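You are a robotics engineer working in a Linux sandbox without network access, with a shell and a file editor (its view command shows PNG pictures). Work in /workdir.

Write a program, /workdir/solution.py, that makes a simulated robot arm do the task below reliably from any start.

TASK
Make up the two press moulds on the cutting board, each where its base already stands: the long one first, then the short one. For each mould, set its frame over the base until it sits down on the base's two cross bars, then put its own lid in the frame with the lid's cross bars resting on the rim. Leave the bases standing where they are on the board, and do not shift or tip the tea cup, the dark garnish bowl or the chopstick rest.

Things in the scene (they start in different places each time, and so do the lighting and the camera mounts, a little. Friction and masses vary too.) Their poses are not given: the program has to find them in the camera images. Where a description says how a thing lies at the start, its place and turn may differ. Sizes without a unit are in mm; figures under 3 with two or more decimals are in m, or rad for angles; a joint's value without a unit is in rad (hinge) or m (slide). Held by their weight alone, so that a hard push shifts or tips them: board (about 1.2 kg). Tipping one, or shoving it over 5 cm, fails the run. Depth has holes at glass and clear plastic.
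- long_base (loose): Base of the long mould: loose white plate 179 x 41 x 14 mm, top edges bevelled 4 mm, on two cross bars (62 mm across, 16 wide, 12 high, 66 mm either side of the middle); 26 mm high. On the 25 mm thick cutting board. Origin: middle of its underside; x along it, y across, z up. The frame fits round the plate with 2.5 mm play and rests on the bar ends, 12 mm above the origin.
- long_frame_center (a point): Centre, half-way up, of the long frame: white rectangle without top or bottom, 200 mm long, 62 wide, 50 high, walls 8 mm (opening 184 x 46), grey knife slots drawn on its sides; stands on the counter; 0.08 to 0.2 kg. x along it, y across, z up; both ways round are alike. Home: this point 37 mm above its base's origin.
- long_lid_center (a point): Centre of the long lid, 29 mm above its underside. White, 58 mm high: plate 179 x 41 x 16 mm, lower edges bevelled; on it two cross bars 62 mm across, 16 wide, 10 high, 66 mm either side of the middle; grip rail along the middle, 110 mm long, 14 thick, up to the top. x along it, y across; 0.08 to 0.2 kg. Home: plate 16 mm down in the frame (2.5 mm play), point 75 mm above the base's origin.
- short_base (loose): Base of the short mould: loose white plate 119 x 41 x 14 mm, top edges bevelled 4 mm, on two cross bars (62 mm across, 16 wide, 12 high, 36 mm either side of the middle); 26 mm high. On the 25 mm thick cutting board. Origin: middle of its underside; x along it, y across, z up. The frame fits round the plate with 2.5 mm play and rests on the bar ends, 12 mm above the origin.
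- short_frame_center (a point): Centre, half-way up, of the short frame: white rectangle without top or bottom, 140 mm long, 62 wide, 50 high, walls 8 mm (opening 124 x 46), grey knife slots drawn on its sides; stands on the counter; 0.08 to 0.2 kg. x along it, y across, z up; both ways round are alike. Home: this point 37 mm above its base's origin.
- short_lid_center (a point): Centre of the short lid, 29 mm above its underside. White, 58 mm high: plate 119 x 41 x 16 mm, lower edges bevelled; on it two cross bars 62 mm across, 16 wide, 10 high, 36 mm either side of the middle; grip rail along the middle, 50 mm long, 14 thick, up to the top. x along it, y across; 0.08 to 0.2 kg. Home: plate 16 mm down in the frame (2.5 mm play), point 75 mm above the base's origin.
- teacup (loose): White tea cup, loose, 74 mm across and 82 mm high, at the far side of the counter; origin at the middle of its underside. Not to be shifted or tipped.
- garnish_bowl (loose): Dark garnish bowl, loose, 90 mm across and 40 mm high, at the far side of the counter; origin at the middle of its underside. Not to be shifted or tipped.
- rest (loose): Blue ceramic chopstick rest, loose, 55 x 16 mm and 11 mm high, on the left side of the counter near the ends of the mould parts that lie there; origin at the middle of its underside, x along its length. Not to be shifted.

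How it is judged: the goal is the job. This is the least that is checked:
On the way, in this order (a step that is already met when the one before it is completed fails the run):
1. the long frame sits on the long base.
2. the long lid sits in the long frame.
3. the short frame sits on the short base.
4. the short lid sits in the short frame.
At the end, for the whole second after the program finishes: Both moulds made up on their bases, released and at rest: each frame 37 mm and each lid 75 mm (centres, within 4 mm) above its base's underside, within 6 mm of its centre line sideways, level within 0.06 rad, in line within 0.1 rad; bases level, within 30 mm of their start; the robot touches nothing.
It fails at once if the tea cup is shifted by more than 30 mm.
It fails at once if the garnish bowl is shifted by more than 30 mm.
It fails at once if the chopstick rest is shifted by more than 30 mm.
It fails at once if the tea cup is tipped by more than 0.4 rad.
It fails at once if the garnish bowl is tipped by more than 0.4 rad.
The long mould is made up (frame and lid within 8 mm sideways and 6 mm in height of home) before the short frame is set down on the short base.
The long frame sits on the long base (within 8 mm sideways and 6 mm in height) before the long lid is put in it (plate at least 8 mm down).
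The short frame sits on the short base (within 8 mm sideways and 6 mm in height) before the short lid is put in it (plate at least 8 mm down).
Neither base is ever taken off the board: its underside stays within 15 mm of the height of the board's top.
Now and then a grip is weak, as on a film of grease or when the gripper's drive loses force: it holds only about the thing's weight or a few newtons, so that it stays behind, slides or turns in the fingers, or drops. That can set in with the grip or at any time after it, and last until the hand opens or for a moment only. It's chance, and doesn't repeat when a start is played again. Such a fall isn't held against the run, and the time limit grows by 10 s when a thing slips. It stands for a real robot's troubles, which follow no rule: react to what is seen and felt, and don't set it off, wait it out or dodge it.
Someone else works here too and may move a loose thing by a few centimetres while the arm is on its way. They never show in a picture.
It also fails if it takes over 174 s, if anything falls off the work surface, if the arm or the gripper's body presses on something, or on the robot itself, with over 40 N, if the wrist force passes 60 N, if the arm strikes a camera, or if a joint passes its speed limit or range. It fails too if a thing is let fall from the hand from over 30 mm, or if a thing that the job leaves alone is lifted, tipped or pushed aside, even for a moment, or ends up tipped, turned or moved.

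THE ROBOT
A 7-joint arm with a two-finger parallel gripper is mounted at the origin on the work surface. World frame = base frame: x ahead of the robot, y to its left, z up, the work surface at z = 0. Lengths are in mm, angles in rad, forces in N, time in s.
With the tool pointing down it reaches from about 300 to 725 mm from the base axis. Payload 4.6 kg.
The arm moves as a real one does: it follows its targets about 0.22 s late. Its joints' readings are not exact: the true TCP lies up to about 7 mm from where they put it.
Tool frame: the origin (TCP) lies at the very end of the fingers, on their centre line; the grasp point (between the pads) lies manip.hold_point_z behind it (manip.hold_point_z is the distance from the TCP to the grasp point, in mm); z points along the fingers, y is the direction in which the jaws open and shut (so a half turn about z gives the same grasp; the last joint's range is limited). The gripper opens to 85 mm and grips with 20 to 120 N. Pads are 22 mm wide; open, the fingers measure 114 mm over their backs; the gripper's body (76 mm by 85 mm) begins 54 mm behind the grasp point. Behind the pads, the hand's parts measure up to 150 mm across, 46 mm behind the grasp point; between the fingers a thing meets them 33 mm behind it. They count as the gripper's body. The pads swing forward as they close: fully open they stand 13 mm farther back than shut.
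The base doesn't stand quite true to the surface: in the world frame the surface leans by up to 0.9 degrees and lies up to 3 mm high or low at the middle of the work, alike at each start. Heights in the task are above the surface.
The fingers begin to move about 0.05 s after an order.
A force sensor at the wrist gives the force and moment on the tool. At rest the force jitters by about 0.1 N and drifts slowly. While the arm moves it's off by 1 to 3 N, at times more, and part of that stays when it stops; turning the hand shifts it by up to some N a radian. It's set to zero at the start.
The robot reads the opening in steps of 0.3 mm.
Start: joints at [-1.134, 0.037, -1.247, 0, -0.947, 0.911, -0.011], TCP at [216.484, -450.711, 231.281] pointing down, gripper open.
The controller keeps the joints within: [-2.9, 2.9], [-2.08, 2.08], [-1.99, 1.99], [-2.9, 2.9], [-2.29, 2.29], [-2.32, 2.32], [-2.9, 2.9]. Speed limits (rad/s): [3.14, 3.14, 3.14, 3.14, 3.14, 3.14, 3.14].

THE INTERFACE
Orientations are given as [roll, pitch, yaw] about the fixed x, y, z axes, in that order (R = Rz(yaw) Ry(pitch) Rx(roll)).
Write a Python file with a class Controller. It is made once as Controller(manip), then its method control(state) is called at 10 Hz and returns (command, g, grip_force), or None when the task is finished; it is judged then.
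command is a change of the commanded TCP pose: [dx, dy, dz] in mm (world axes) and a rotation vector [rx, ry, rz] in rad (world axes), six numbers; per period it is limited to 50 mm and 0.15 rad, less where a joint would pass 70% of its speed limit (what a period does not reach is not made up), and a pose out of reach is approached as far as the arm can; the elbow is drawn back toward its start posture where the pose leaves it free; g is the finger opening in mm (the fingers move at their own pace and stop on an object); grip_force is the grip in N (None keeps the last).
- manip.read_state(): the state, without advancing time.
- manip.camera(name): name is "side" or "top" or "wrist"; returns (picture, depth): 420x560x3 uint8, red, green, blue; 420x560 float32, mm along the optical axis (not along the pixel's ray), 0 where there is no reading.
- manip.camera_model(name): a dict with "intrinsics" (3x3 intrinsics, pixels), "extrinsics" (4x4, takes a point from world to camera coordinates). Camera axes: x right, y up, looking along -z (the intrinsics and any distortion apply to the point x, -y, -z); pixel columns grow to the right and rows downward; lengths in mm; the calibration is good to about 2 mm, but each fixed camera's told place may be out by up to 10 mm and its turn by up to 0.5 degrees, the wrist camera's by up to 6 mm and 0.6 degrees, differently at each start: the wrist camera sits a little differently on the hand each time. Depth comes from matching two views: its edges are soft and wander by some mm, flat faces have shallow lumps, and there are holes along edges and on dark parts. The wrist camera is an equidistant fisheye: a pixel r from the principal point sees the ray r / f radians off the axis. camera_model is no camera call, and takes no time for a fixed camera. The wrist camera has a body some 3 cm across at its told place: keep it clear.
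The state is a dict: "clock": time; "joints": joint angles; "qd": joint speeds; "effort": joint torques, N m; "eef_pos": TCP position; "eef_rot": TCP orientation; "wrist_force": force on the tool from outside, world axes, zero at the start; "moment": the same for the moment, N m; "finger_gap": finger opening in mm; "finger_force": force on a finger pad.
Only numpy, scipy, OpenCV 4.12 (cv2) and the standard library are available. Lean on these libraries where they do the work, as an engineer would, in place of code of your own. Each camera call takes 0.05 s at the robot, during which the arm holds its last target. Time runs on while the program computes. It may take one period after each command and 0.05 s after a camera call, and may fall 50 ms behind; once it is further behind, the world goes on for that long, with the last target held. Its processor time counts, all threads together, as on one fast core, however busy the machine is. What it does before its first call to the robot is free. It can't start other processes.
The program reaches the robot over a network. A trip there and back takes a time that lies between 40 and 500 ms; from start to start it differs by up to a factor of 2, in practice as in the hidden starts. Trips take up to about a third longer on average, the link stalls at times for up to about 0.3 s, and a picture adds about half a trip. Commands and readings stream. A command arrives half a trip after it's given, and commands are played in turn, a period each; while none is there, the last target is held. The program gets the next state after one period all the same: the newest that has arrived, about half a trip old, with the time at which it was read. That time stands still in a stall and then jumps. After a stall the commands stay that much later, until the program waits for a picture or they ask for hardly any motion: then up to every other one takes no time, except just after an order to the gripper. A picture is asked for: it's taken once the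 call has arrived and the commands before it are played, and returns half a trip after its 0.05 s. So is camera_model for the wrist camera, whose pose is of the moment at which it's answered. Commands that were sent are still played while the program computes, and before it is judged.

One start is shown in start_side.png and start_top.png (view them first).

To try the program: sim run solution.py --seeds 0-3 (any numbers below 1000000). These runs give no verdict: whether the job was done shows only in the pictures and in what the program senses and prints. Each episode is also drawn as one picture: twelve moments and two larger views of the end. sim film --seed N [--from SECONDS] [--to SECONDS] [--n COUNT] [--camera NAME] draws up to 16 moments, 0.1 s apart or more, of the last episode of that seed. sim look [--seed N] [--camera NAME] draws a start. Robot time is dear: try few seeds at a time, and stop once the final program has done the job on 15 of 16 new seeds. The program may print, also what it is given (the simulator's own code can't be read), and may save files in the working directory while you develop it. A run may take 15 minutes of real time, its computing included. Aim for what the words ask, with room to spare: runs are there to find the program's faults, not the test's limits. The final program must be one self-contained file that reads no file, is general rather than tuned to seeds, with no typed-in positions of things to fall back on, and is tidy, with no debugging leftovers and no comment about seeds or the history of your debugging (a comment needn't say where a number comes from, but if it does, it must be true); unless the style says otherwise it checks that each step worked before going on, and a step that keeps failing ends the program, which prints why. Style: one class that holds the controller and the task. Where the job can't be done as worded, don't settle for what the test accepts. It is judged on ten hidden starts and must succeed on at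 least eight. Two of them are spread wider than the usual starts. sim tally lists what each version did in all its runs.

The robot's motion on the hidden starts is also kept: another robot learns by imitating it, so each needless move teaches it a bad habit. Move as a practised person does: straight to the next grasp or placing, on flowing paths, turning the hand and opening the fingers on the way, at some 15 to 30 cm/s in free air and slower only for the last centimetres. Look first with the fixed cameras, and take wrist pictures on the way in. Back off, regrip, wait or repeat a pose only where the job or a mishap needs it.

View /workdir/start_side.png

View /workdir/start_top.png

```bash
cd /workdir; ls -la; sim --help; sim run --help; sim look --help; sim film --help; nproc; python3 -c "import numpy,scipy,cv2;print(numpy.__version__,scipy.__version__,cv2.__version__)"; python3 -c "import matplotlib"
```

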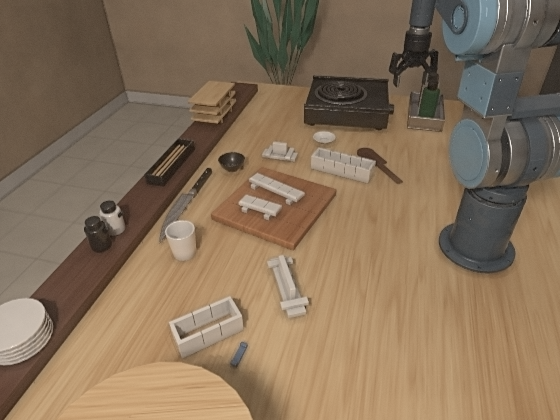

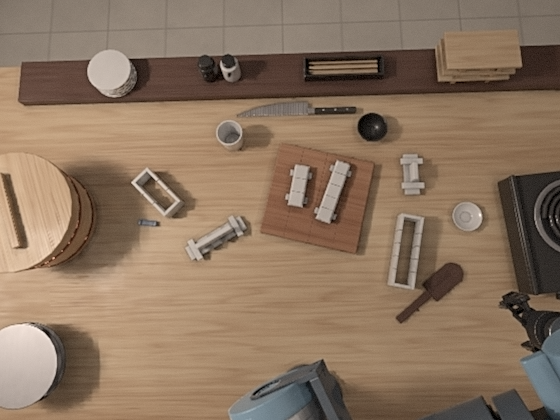

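```text
total 632
drwxr-xr-x  3 agent agent   4096 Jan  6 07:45 .
drwxr-xr-x 23 root  root    4096 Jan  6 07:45 ..
drwxr-xr-x  2 agent agent   4096 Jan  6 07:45 pics
-rw-r--r--  1 agent agent 313524 Jan  1  1970 start_side.png
-rw-r--r--  1 agent agent 317383 Jan  1  1970 start_top.png
usage: sim [-h] {run,look,film,tally} ...

positional arguments:
  {run,look,film,tally}

options:
  -h, --help            show this help message and exit
usage: sim run [-h] [--seeds SEEDS] [--film] program

positional arguments:
  program

options:
  -h, --help     show this help message and exit
  --seeds SEEDS
  --film
usage: sim look [-h] [--seed SEED] [--camera CAMERA]

options:
  -h, --help       show this help message and exit
  --seed SEED
  --camera CAMERA
usage: sim film [-h] [--seed SEED] [--from START] [--to STOP] [--n N]
                [--camera CAMERA]

options:
  -h, --help       show this help message and exit
  --seed SEED
  --from START
  --to STOP
  --n N
  --camera CAMERA
4
2.3.5 1.16.1 4.12.0
Traceback (most recent call last):
  File "<string>", line 1, in <module>
    import matplotlib
ModuleNotFoundError: No module named 'matplotlib'
```

```bash
cd /workdir; for s in 1 2 3 4 5 6; do sim look --seed $s --camera top; done; sim look --seed 1 --camera wrist; ls pics; sim tally
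```

```bash
cd /workdir; mkdir -p data; cat > cap.py <<'E'
import numpy as np, pickle, time, os
class Controller:
    def __init__(s, m):
        s.m=m; d={}
        print([a for a in dir(m) if not a.startswith('_')], m.hold_point_z)
        st=m.read_state(); print(st)
        d['st']=st
        for c in ('top','side','wrist'):
            d[c]=m.camera(c); d[c+'_m']=m.camera_model(c); print(c,d[c+'_m'], m.read_state()['clock'])
        n=len(os.listdir('/workdir/data'))
        pickle.dump(d,open('/workdir/data/cap%d.pkl'%n,'wb'))
    def control(s,st): return None
E
sim run cap.py --seeds 0-1; ls data
```

```text
picture: /workdir/pics/look_1.png
picture: /workdir/pics/look_2.png
picture: /workdir/pics/look_3.png
picture: /workdir/pics/look_4.png
picture: /workdir/pics/look_5.png
picture: /workdir/pics/look_6.png
picture: /workdir/pics/look_7.png
look_1.png
look_2.png
look_3.png
look_4.png
look_5.png
look_6.png
look_7.png
no runs yet
```

```text
seed 0: ran (1.97 s)
  peaks (forces smoothed over 0.04 s; joint_speed as a share of its limit): {'wrist_N': 0.03, 'joint_speed': 0.0}
  printed:
    ['Unreachable', 'camera', 'camera_model', 'hold_point_z', 'read_state'] 18.700000000000003
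    {'clock': 0.0, 'joints': array([-1.13430289e+00,  3.71203577e-02, -1.24720099e+00,  6.17098800e-05,
           -9.47186866e-01,  9.10681419e-01, -1.12895301e-02]), 'qd': array([-1.16899137e-03, -1.33720463e-03, -1.29958337e-03, -4.60158873e-05,
            1.10733508e-03,  2.05584754e-03,  4.02109025e-04]), 'effort': array([-3.99210258e-01, -5.58217989e+01,  4.82600619e+01, -2.48277842e+00,
            5.23101079e+00,  5.01554280e-02,  2.39422035e-02]), 'eef_pos': array([ 216.42879016, -450.52910713,  231.05228404]), 'eef_rot': array([-3.14152674e+00,  5.96271565e-04, -1.12302979e+00]), 'wrist_force': array([0., 0., 0.]), 'moment': array([-0.00301075, -0.00194746, -0.00452864]), 'finger_force': 0.0, 'finger_gap': 85.43999999999998}
    top {'intrinsics': array([[412.15252805,   0.        , 285.05063401],
           [  0.        , 412.15252805, 206.0144884 ],
           [  0.        ,   0.        ,   1.        ]]), 'extrinsics': array([[-1.01351050e-02, -9.99943394e-01, -3.23861932e-03,
             2.88988618e+01],
           [ 9.82551747e-01, -1.05602401e-02,  1.85689378e-01,
            -5.39410569e+02],
           [-1.85713068e-01, -1.30012972e-03,  9.82603158e-01,
            -1.09017096e+03],
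           [ 0.00000000e+00,  0.00000000e+00,  0.00000000e+00,
             1.00000000e+00]])} 0.15
    side {'intrinsics': array([[420.77890966,   0.        , 278.43062001],
           [  0.        , 420.77890966, 205.25879321],
           [  0.        ,   0.        ,   1.        ]]), 'extrinsics': array([[-9.49331491e-01, -3.14084813e-01,  1.09749500e-02,
             5.18868074e+02],
           [ 2.00842294e-01, -5.79452117e-01,  7.89871899e-01,
            -1.24967609e+02],
           [-2.41727310e-01,  7.52054502e-01,  6.13173657e-01,
            -1.05967058e+03],
           [ 0.00000000e+00,  0.00000000e+00,  0.00000000e+00,
             1.00000000e+00]])} 0.3417
    wrist {'intrinsics': array([[325.1922621 ,   0.        , 281.03332902],
           [  0.        , 325.1922621 , 206.77811805],
           [  0.        ,   0.        ,   1.        ]]), 'extrinsics': array([[-9.01623691e-01, -4.32521337e-01, -1.17362165e-04,
            -9.72091337e+00],
           [ 4.15441330e-01, -8.65943551e-01, -2.78478488e-01,
            -4.43767538e+02],
           [ 1.20346259e-01, -2.51131559e-01,  9.60442460e-01,
            -5.17880812e+02],
           [ 0.00000000e+00,  0.00000000e+00,  0.00000000e+00,
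             1.00000000e+00]])} 0.625
seed 1: ran (2.35 s)
  peaks (forces smoothed over 0.04 s; joint_speed as a share of its limit): {'wrist_N': 0.03, 'joint_speed': 0.0}
  printed:
    ['Unreachable', 'camera', 'camera_model', 'hold_point_z', 'read_state'] 18.700000000000003
    {'clock': 0.0, 'joints': array([-1.13429615e+00,  3.71265380e-02, -1.24721039e+00,  5.49971997e-05,
           -9.47184961e-01,  9.10699257e-01, -1.13028596e-02]), 'qd': array([-0.00097279, -0.00083893,  0.00126019,  0.00111468,  0.00127575,
            0.00103743,  0.0007865 ]), 'effort': array([-3.95721357e-01, -5.57958382e+01,  4.82725421e+01, -2.45187507e+00,
            5.25413628e+00,  6.01261695e-02,  2.35357282e-02]), 'eef_pos': array([ 216.42505532, -450.52052511,  231.04485101]), 'eef_rot': array([-3.14153282e+00,  6.27859045e-04, -1.12301161e+00]), 'wrist_force': array([0., 0., 0.]), 'moment': array([ 0.00446891, -0.01022465,  0.00302507]), 'finger_force': 0.0, 'finger_gap': 85.43999999999998}
    top {'intrinsics': array([[412.15252805,   0.        , 285.05063401],
           [  0.        , 412.15252805, 206.0144884 ],
           [  0.        ,   0.        ,   1.        ]]), 'extrinsics': array([[-1.96373921e-02, -9.99736366e-01, -1.18983658e-02,
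             5.39204385e+01],
           [ 9.80748915e-01, -2.15742451e-02,  1.94077606e-01,
            -5.29484348e+02],
           [-1.94283139e-01, -7.85813133e-03,  9.80914018e-01,
            -1.10699907e+03],
           [ 0.00000000e+00,  0.00000000e+00,  0.00000000e+00,
             1.00000000e+00]])} 0.2167
    side {'intrinsics': array([[420.77890966,   0.        , 278.43062001],
           [  0.        , 420.77890966, 205.25879321],
           [  0.        ,   0.        ,   1.        ]]), 'extrinsics': array([[-9.58553795e-01, -2.84023864e-01, -2.24737067e-02,
             5.23325352e+02],
           [ 1.58504832e-01, -5.97156392e-01,  7.86308122e-01,
            -9.89679746e+01],
           [-2.36750589e-01,  7.50156443e-01,  6.17425680e-01,
            -1.08216474e+03],
           [ 0.00000000e+00,  0.00000000e+00,  0.00000000e+00,
             1.00000000e+00]])} 0.5
    wrist {'intrinsics': array([[325.1922621 ,   0.        , 281.03332902],
           [  0.        , 325.1922621 , 206.77811805],
           [  0.        ,   0.        ,   1.        ]]), 'extrinsics': array([[-9.01623798e-01, -4.32521112e-01, -1.17265406e-04,
            -9.72177117e+00],
           [ 4.15441113e-01, -8.65943714e-01, -2.78478302e-01,
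            -4.43766594e+02],
           [ 1.20346200e-01, -2.51131381e-01,  9.60442513e-01,
            -5.17884579e+02],
           [ 0.00000000e+00,  0.00000000e+00,  0.00000000e+00,
             1.00000000e+00]])} 0.975
2 run
cap0.pkl
cap1.pkl
```

```bash
cd /workdir; cat > v.py <<'E'
import cv2,numpy as np,pickle
im=[cv2.imread('pics/look_%d.png'%i) for i in range(1,7)]
print(im[0].shape)
cv2.imwrite('m.png',np.vstack([np.hstack(im[:3]),np.hstack(im[3:])]))
d=pickle.load(open('data/cap0.pkl','rb'))
rows=[]
for c in('top','side','wrist'):
    rgb,z=d[c];K=d[c+'_m']['intrinsics'];T=np.linalg.inv(d[c+'_m']['extrinsics'])
    v,u=np.mgrid[:420,:560];x=(u-K[0,2])/K[0,0];y=(v-K[1,2])/K[1,1]
    if c=='wrist':
        r=np.hypot(x,y);s=np.tan(r)/r;x*=s;y*=s
    P=np.stack([x*z,-y*z,-z],-1)@T[:3,:3].T+T[:3,3]
    h=cv2.applyColorMap(np.clip((P[...,2]+15)*2.5,0,255).astype('u1'),cv2.COLORMAP_TURBO);h[z==0]=0
    rows.append(np.hstack([rgb[...,::-1],h])); print(T[:3,3])
    if c=='top': cv2.imwrite('m3.png',cv2.resize(np.vstack([rgb[100:320,110:480,::-1],h[100:320,110:480]]),None,fx=3,fy=3,interpolation=0))
cv2.imwrite('m2.png',np.vstack(rows))
from scipy.spatial.transform import Rotation as R
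H=np.eye(4);H[:3,:3]=R.from_euler('xyz',d['st']['eef_rot']).as_matrix();H[:3,3]=d['st']['eef_pos']
print(np.round(np.linalg.inv(H)@T,4))
E
python3 v.py
```

View /workdir/m.png

View /workdir/m2.png

View /workdir/m3.png

```text
(420, 560, 3)
[ 305.27880342   33.78405405 1189.27352286]
[261.11926343 901.33038486 757.7366855 ]
[ 237.91894862 -518.5388337   373.81785909]
[[-5.000000e-04  9.606000e-01  2.779000e-01  7.052880e+01]
 [ 1.000000e+00  5.000000e-04  2.000000e-04  1.006650e+01]
 [ 1.000000e-04  2.779000e-01 -9.606000e-01 -1.428179e+02]
 [ 0.000000e+00  0.000000e+00  0.000000e+00  1.000000e+00]]
```

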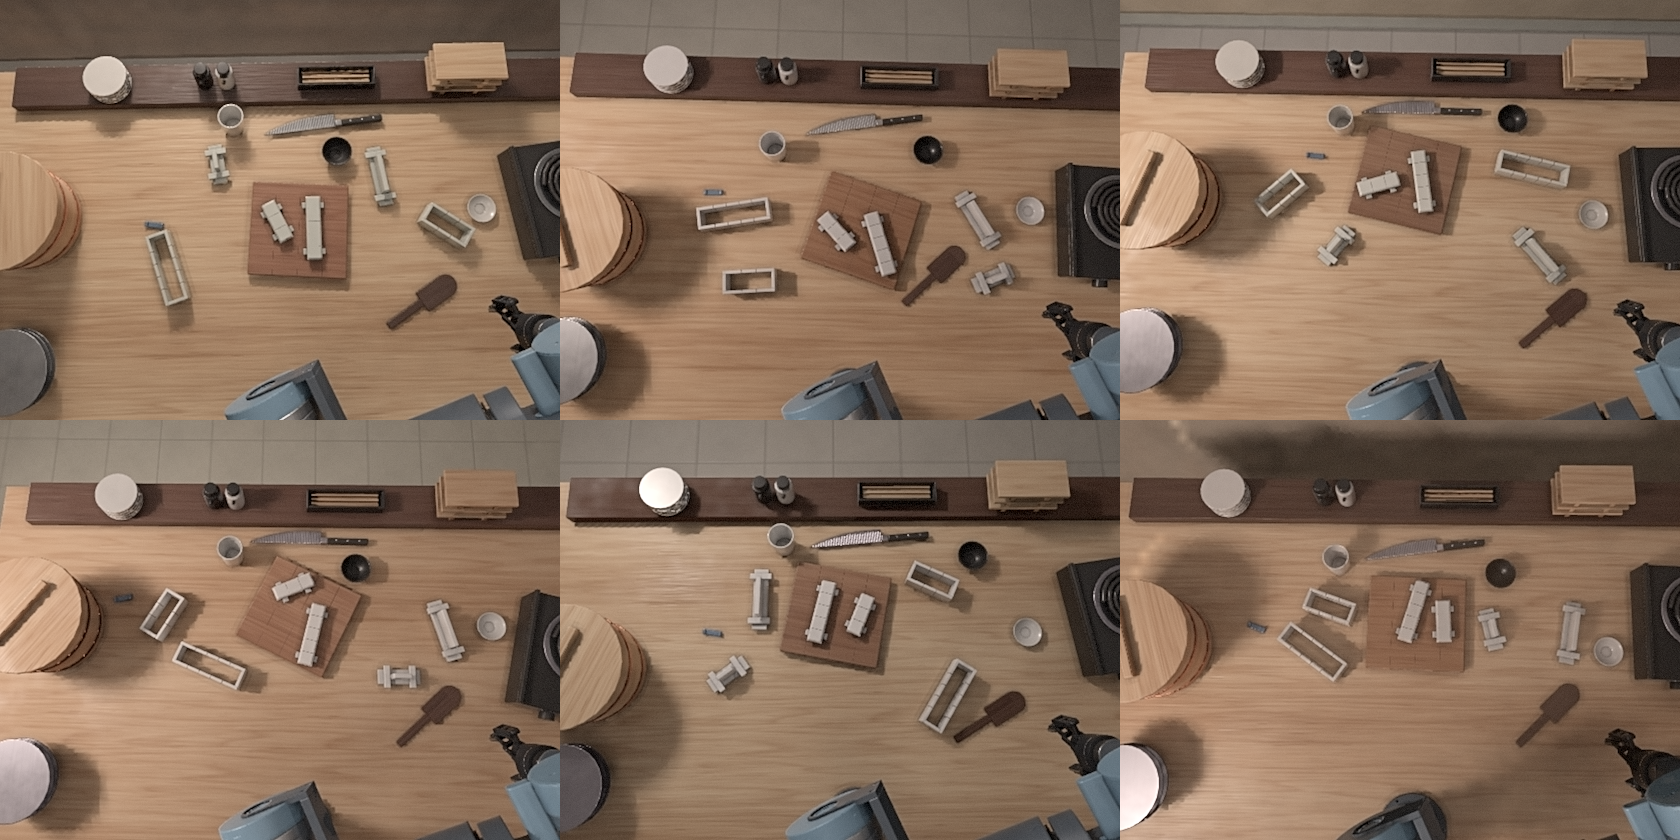

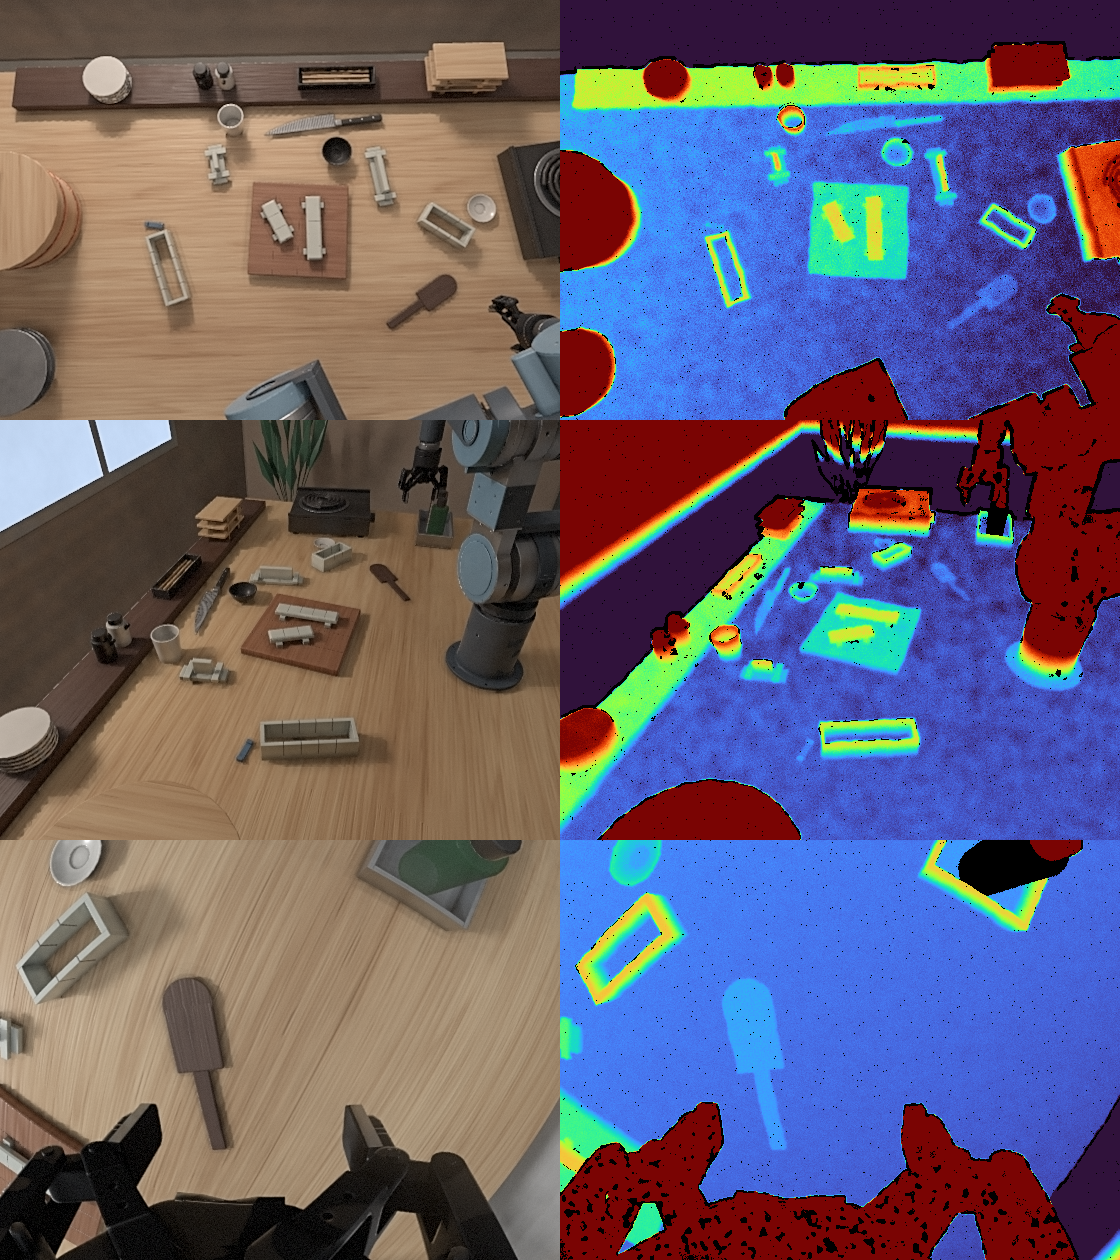

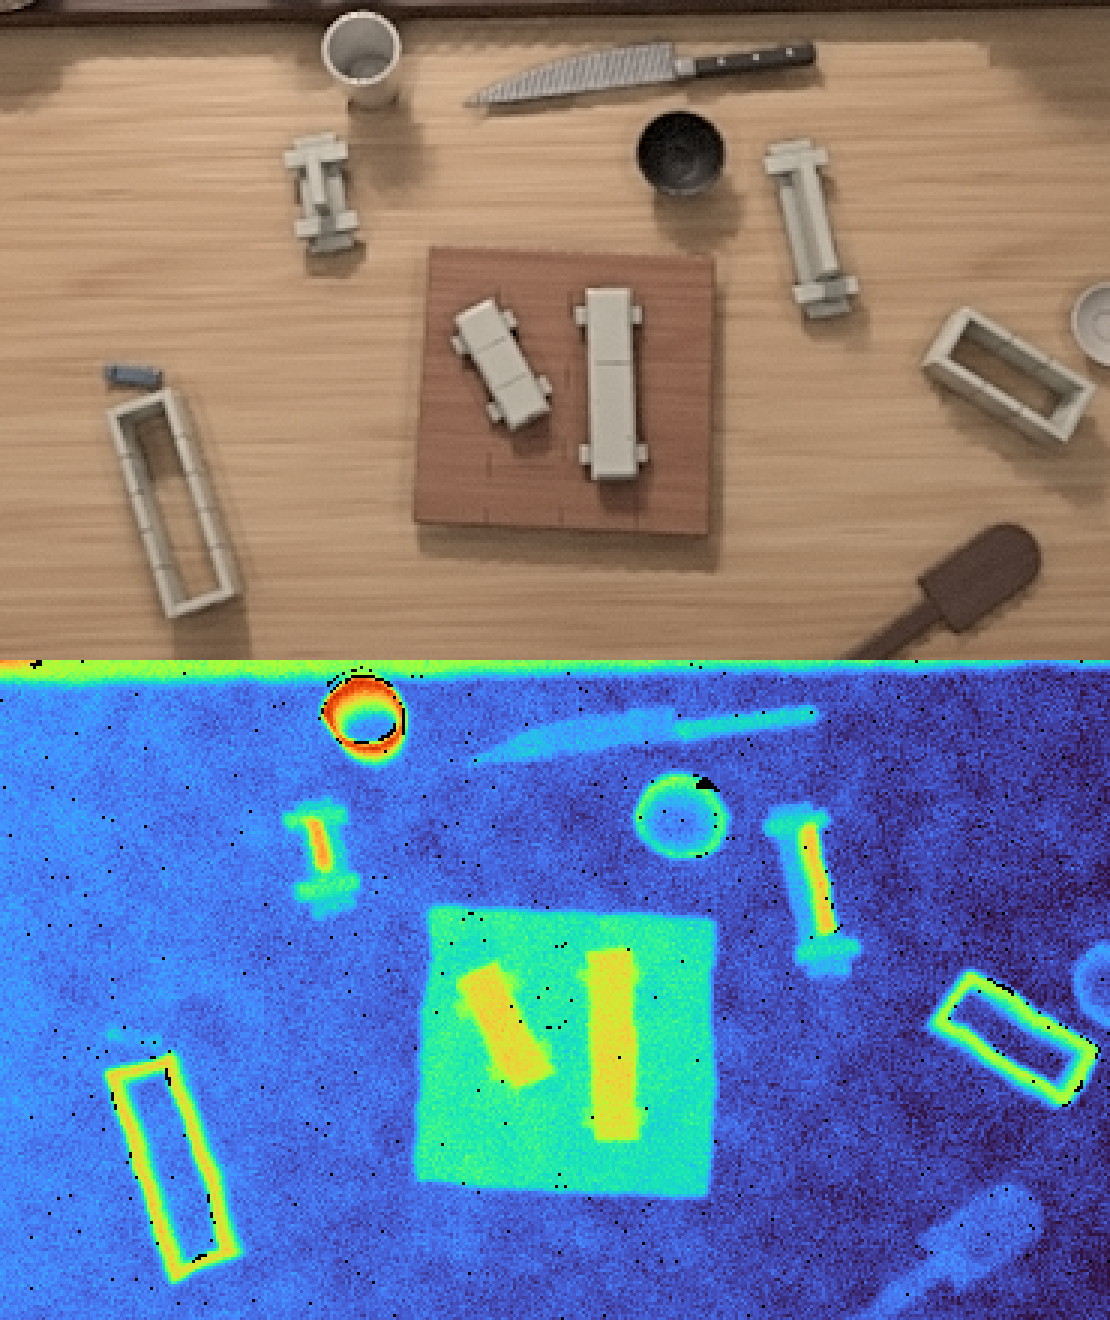

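```bash
cd /workdir; cat > v.py <<'E'
import cv2,numpy as np,pickle
from scipy.spatial.transform import Rotation as R
rows=[]
for n in (0,1):
    d=pickle.load(open('data/cap%d.pkl'%n,'rb'));c='wrist'
    rgb,z=d[c];K=d[c+'_m']['intrinsics'];T=np.linalg.inv(d[c+'_m']['extrinsics'])
    H=np.eye(4);H[:3,:3]=R.from_euler('xyz',d['st']['eef_rot']).as_matrix();H[:3,3]=d['st']['eef_pos']
    v,u=np.mgrid[:420,:560];x=(u-K[0,2])/K[0,0];y=(v-K[1,2])/K[1,1]
    r=np.hypot(x,y);s=np.tan(r)/r;x*=s;y*=s
    Pc=np.stack([x*z,-y*z,-z],-1)
    W=Pc@T[:3,:3].T+T[:3,3]
    m=(z>0)&(abs(W[...,2])<10)&(r<.7);Q=W[m]
    for i in range(4):
        A=np.c_[Q[:,:2]-Q[:,:2].mean(0),np.ones(len(Q))];co=np.linalg.lstsq(A,Q[:,2],rcond=None)[0];e=Q[:,2]-A@co;Q=Q[abs(e)<2.5*e.std()]
    print(co,e.std())
    T=np.linalg.inv(H)@T
    P=(Pc@T[:3,:3].T+T[:3,3])[z>0];P=P[P[:,2]<20]
    ims=[]
    for a,b in((1,2),(1,0)):
        im=np.full((500,800,3),255,'u1')
        for k in range(-100,101,10):
            cv2.line(im,(400+k*5,0),(400+k*5,500),(200,200,200) if k else (0,0,255));o=(400 if b==2 else 250);cv2.line(im,(0,o+k*5),(800,o+k*5),(200,200,200) if k else (0,0,255))
        q=P if b==2 else P[P[:,2]>-45]
        uu=(400+q[:,a]*5).astype(int);vv=(o+q[:,b]*5).astype(int);ok=(uu>=0)&(uu<800)&(vv>=0)&(vv<500);im[vv[ok],uu[ok]]=0
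        ims.append(im)
    rows.append(np.hstack(ims))
    rows.append(cv2.resize(np.clip(rgb[240:400,80:480,::-1]*1.6,0,255).astype('u1'),None,fx=4,fy=4,interpolation=2)[:450])
cv2.imwrite('m.png',np.vstack(rows))
E
python3 v.py; for s in $(seq 10 29); do sim look --seed $s --camera top >/dev/null; done; python3 -c "
import cv2,numpy as np
im=[cv2.imread('pics/look_%d.png'%i)[80:340,90:510] for i in range(8,28)]
cv2.imwrite('m2.png',np.vstack([np.hstack(im[i:i+4]) for i in range(0,20,4)]))"
```

View /workdir/m.png

View /workdir/m2.png

```text
[ 0.01031108 -0.00505321 -1.58923649] 0.7531308215189101
[ 0.01599006 -0.00310014  1.0463727 ] 0.7495913738415724
```

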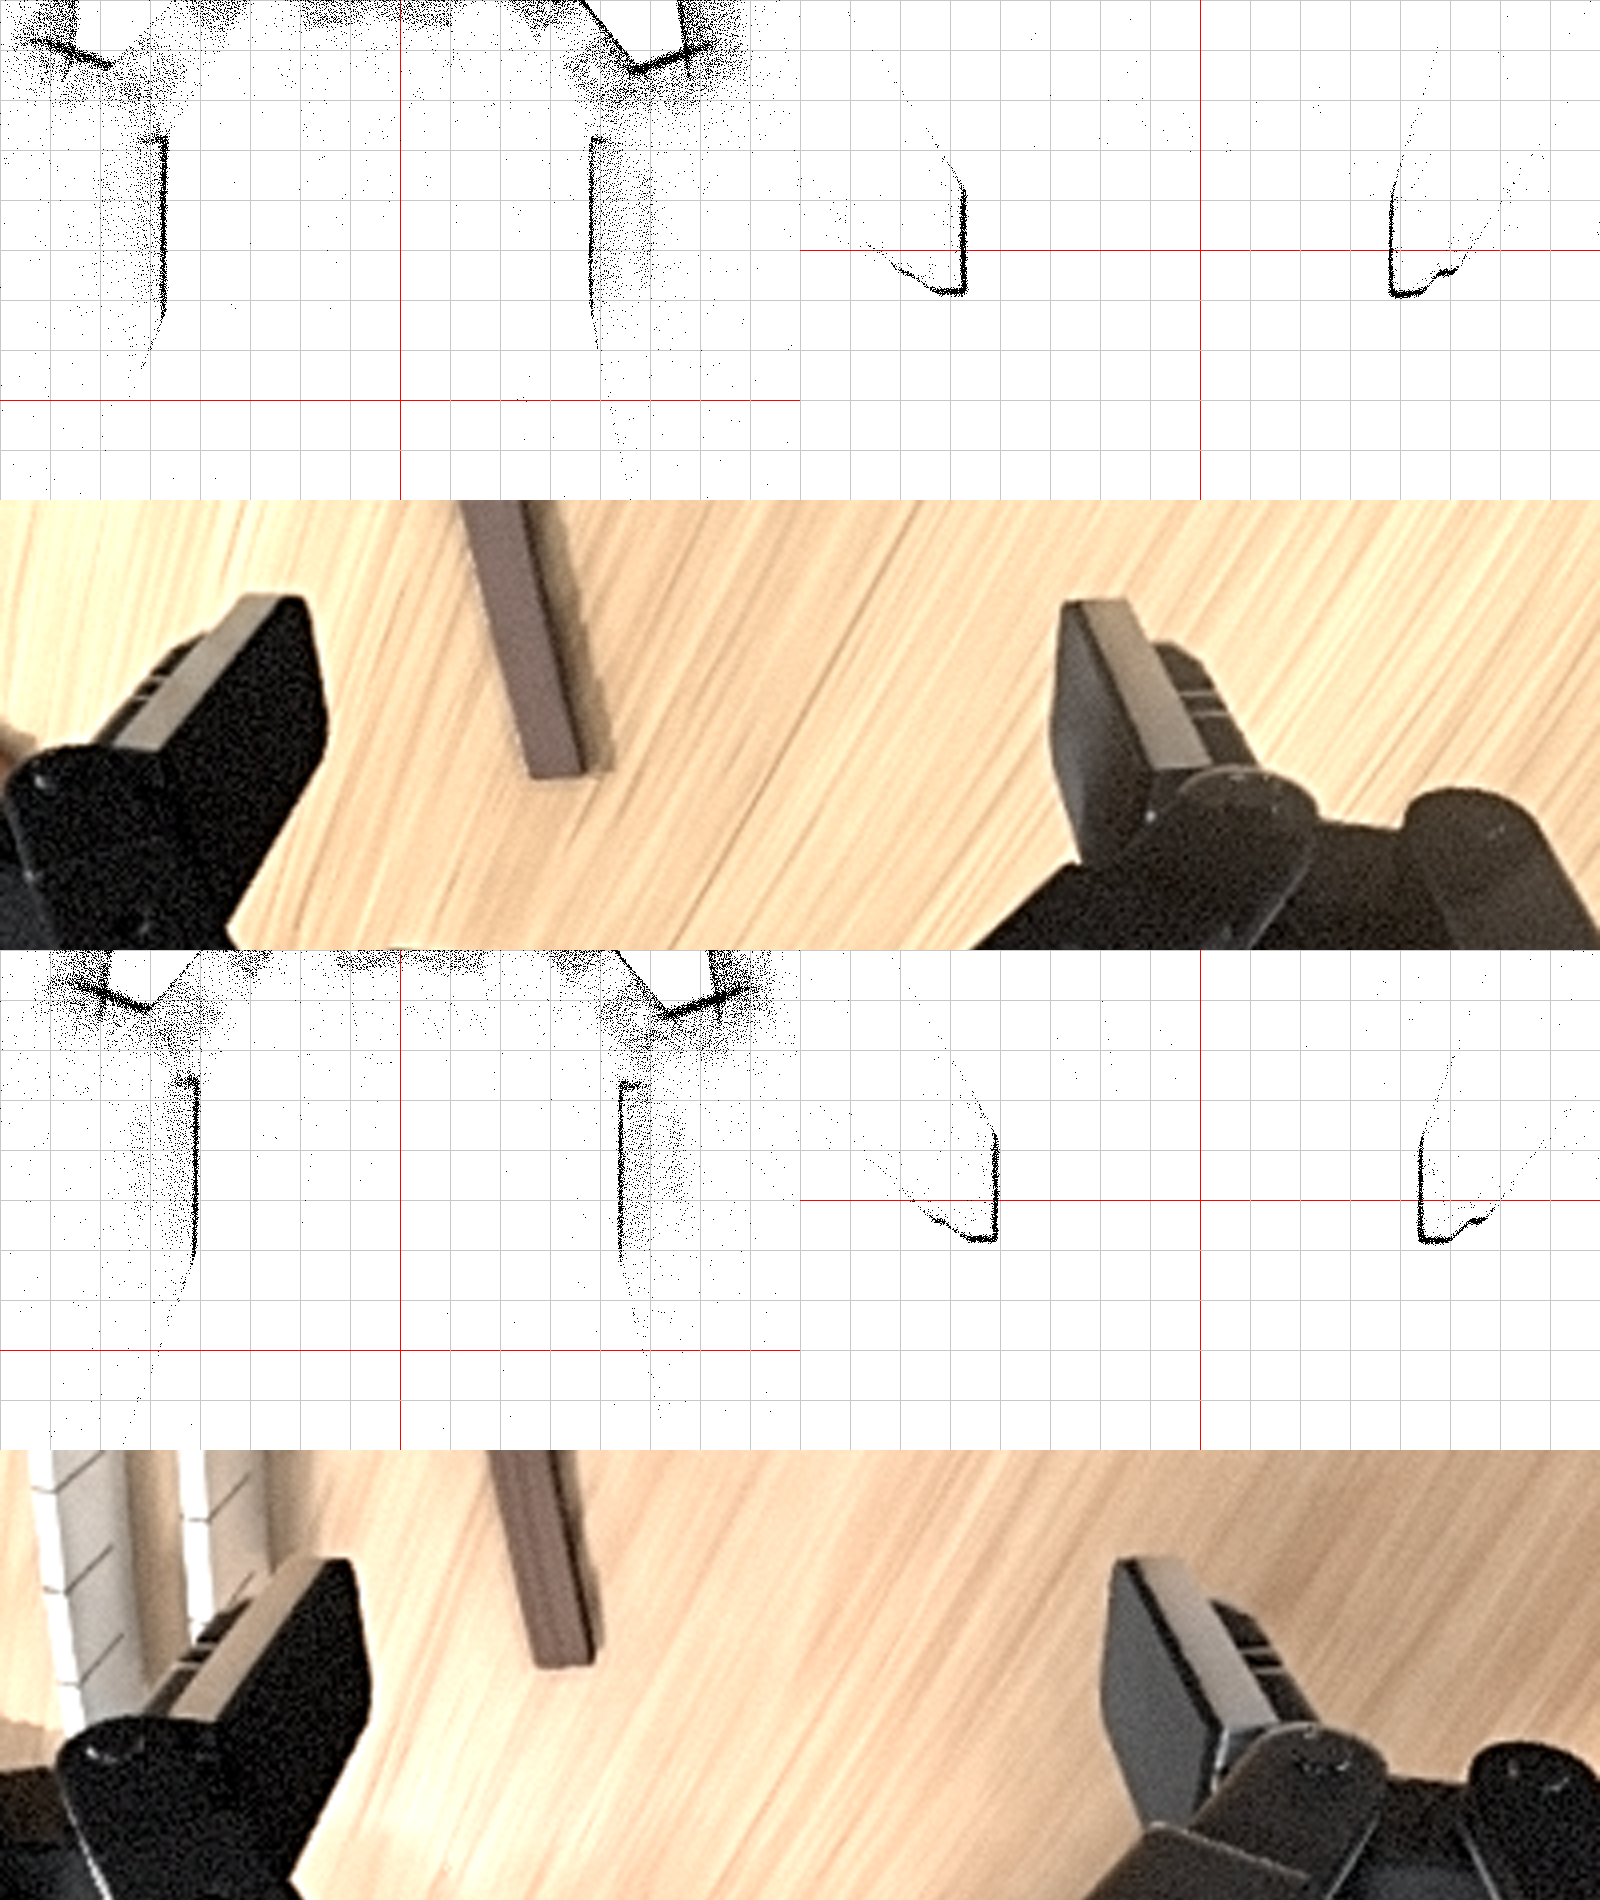

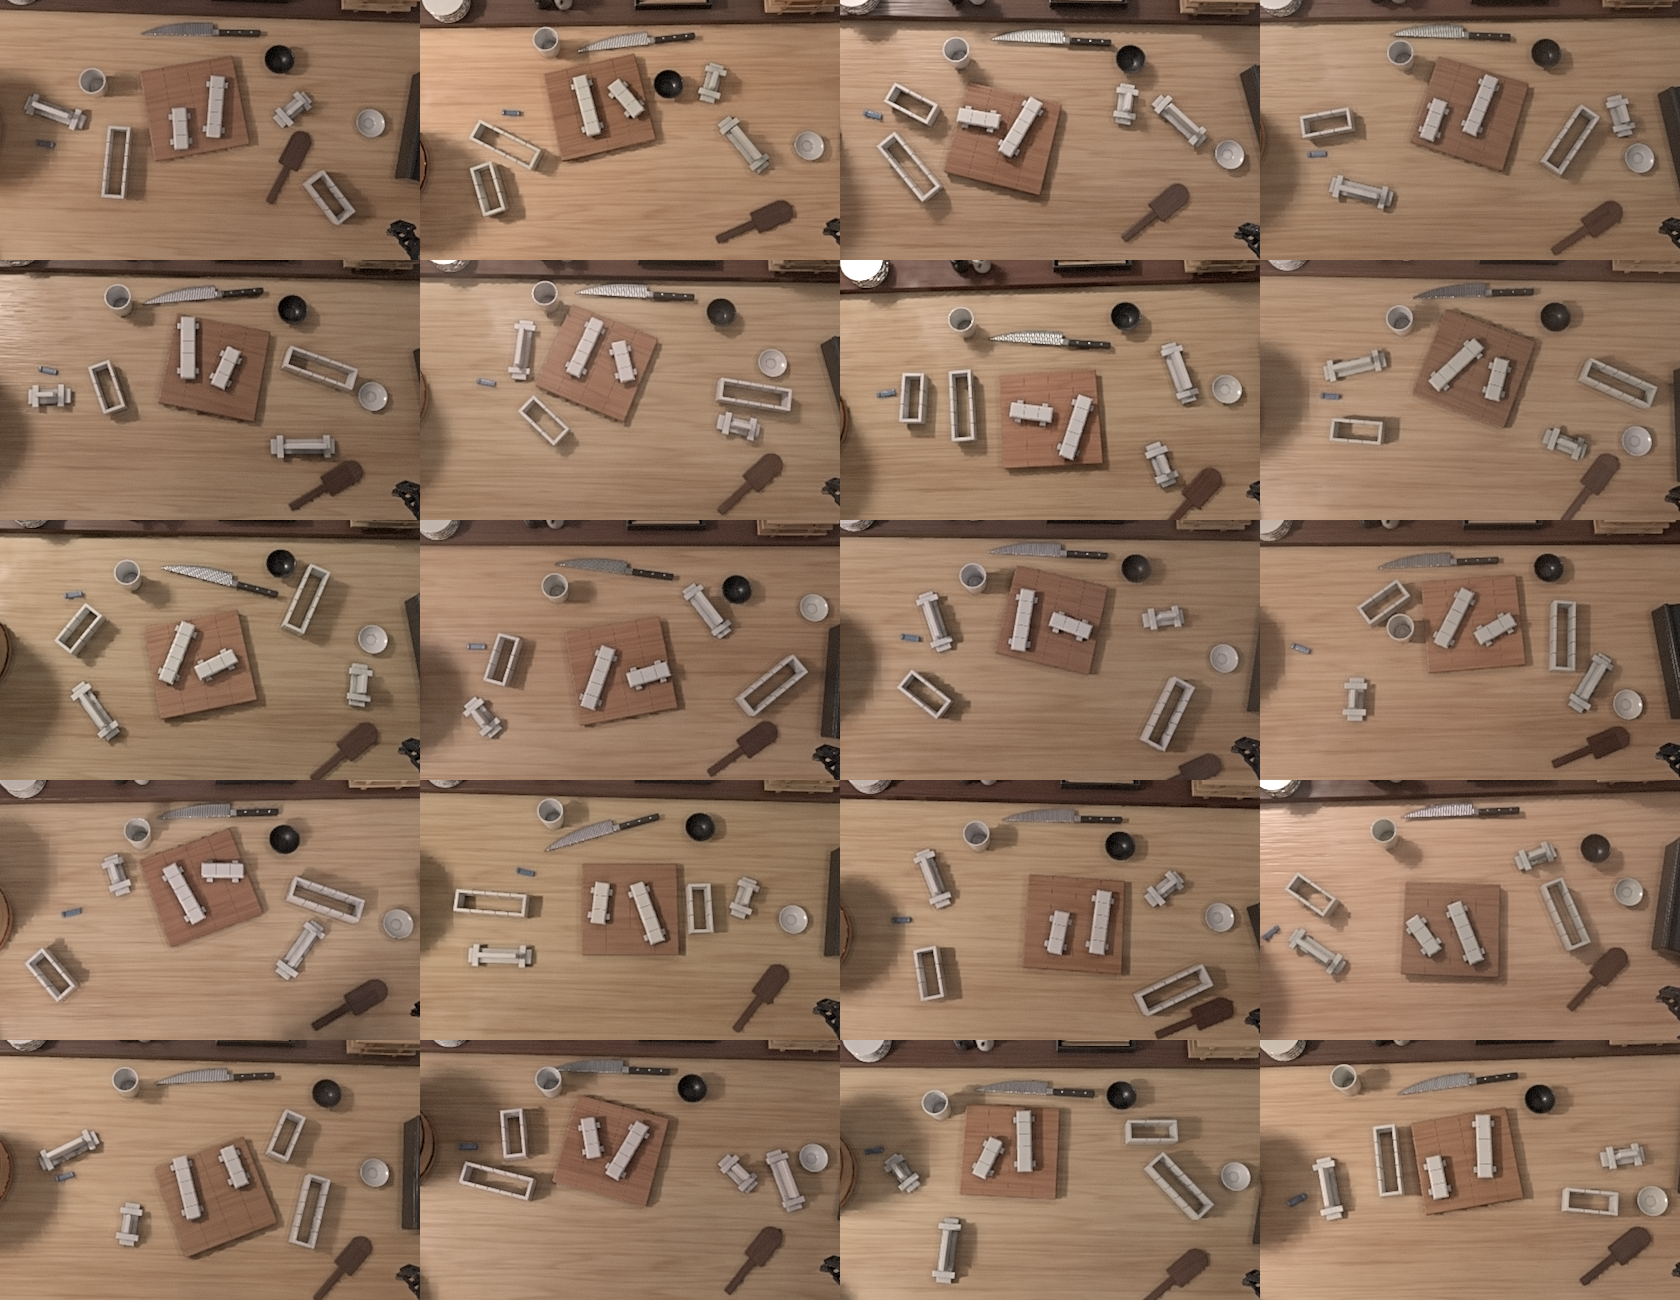

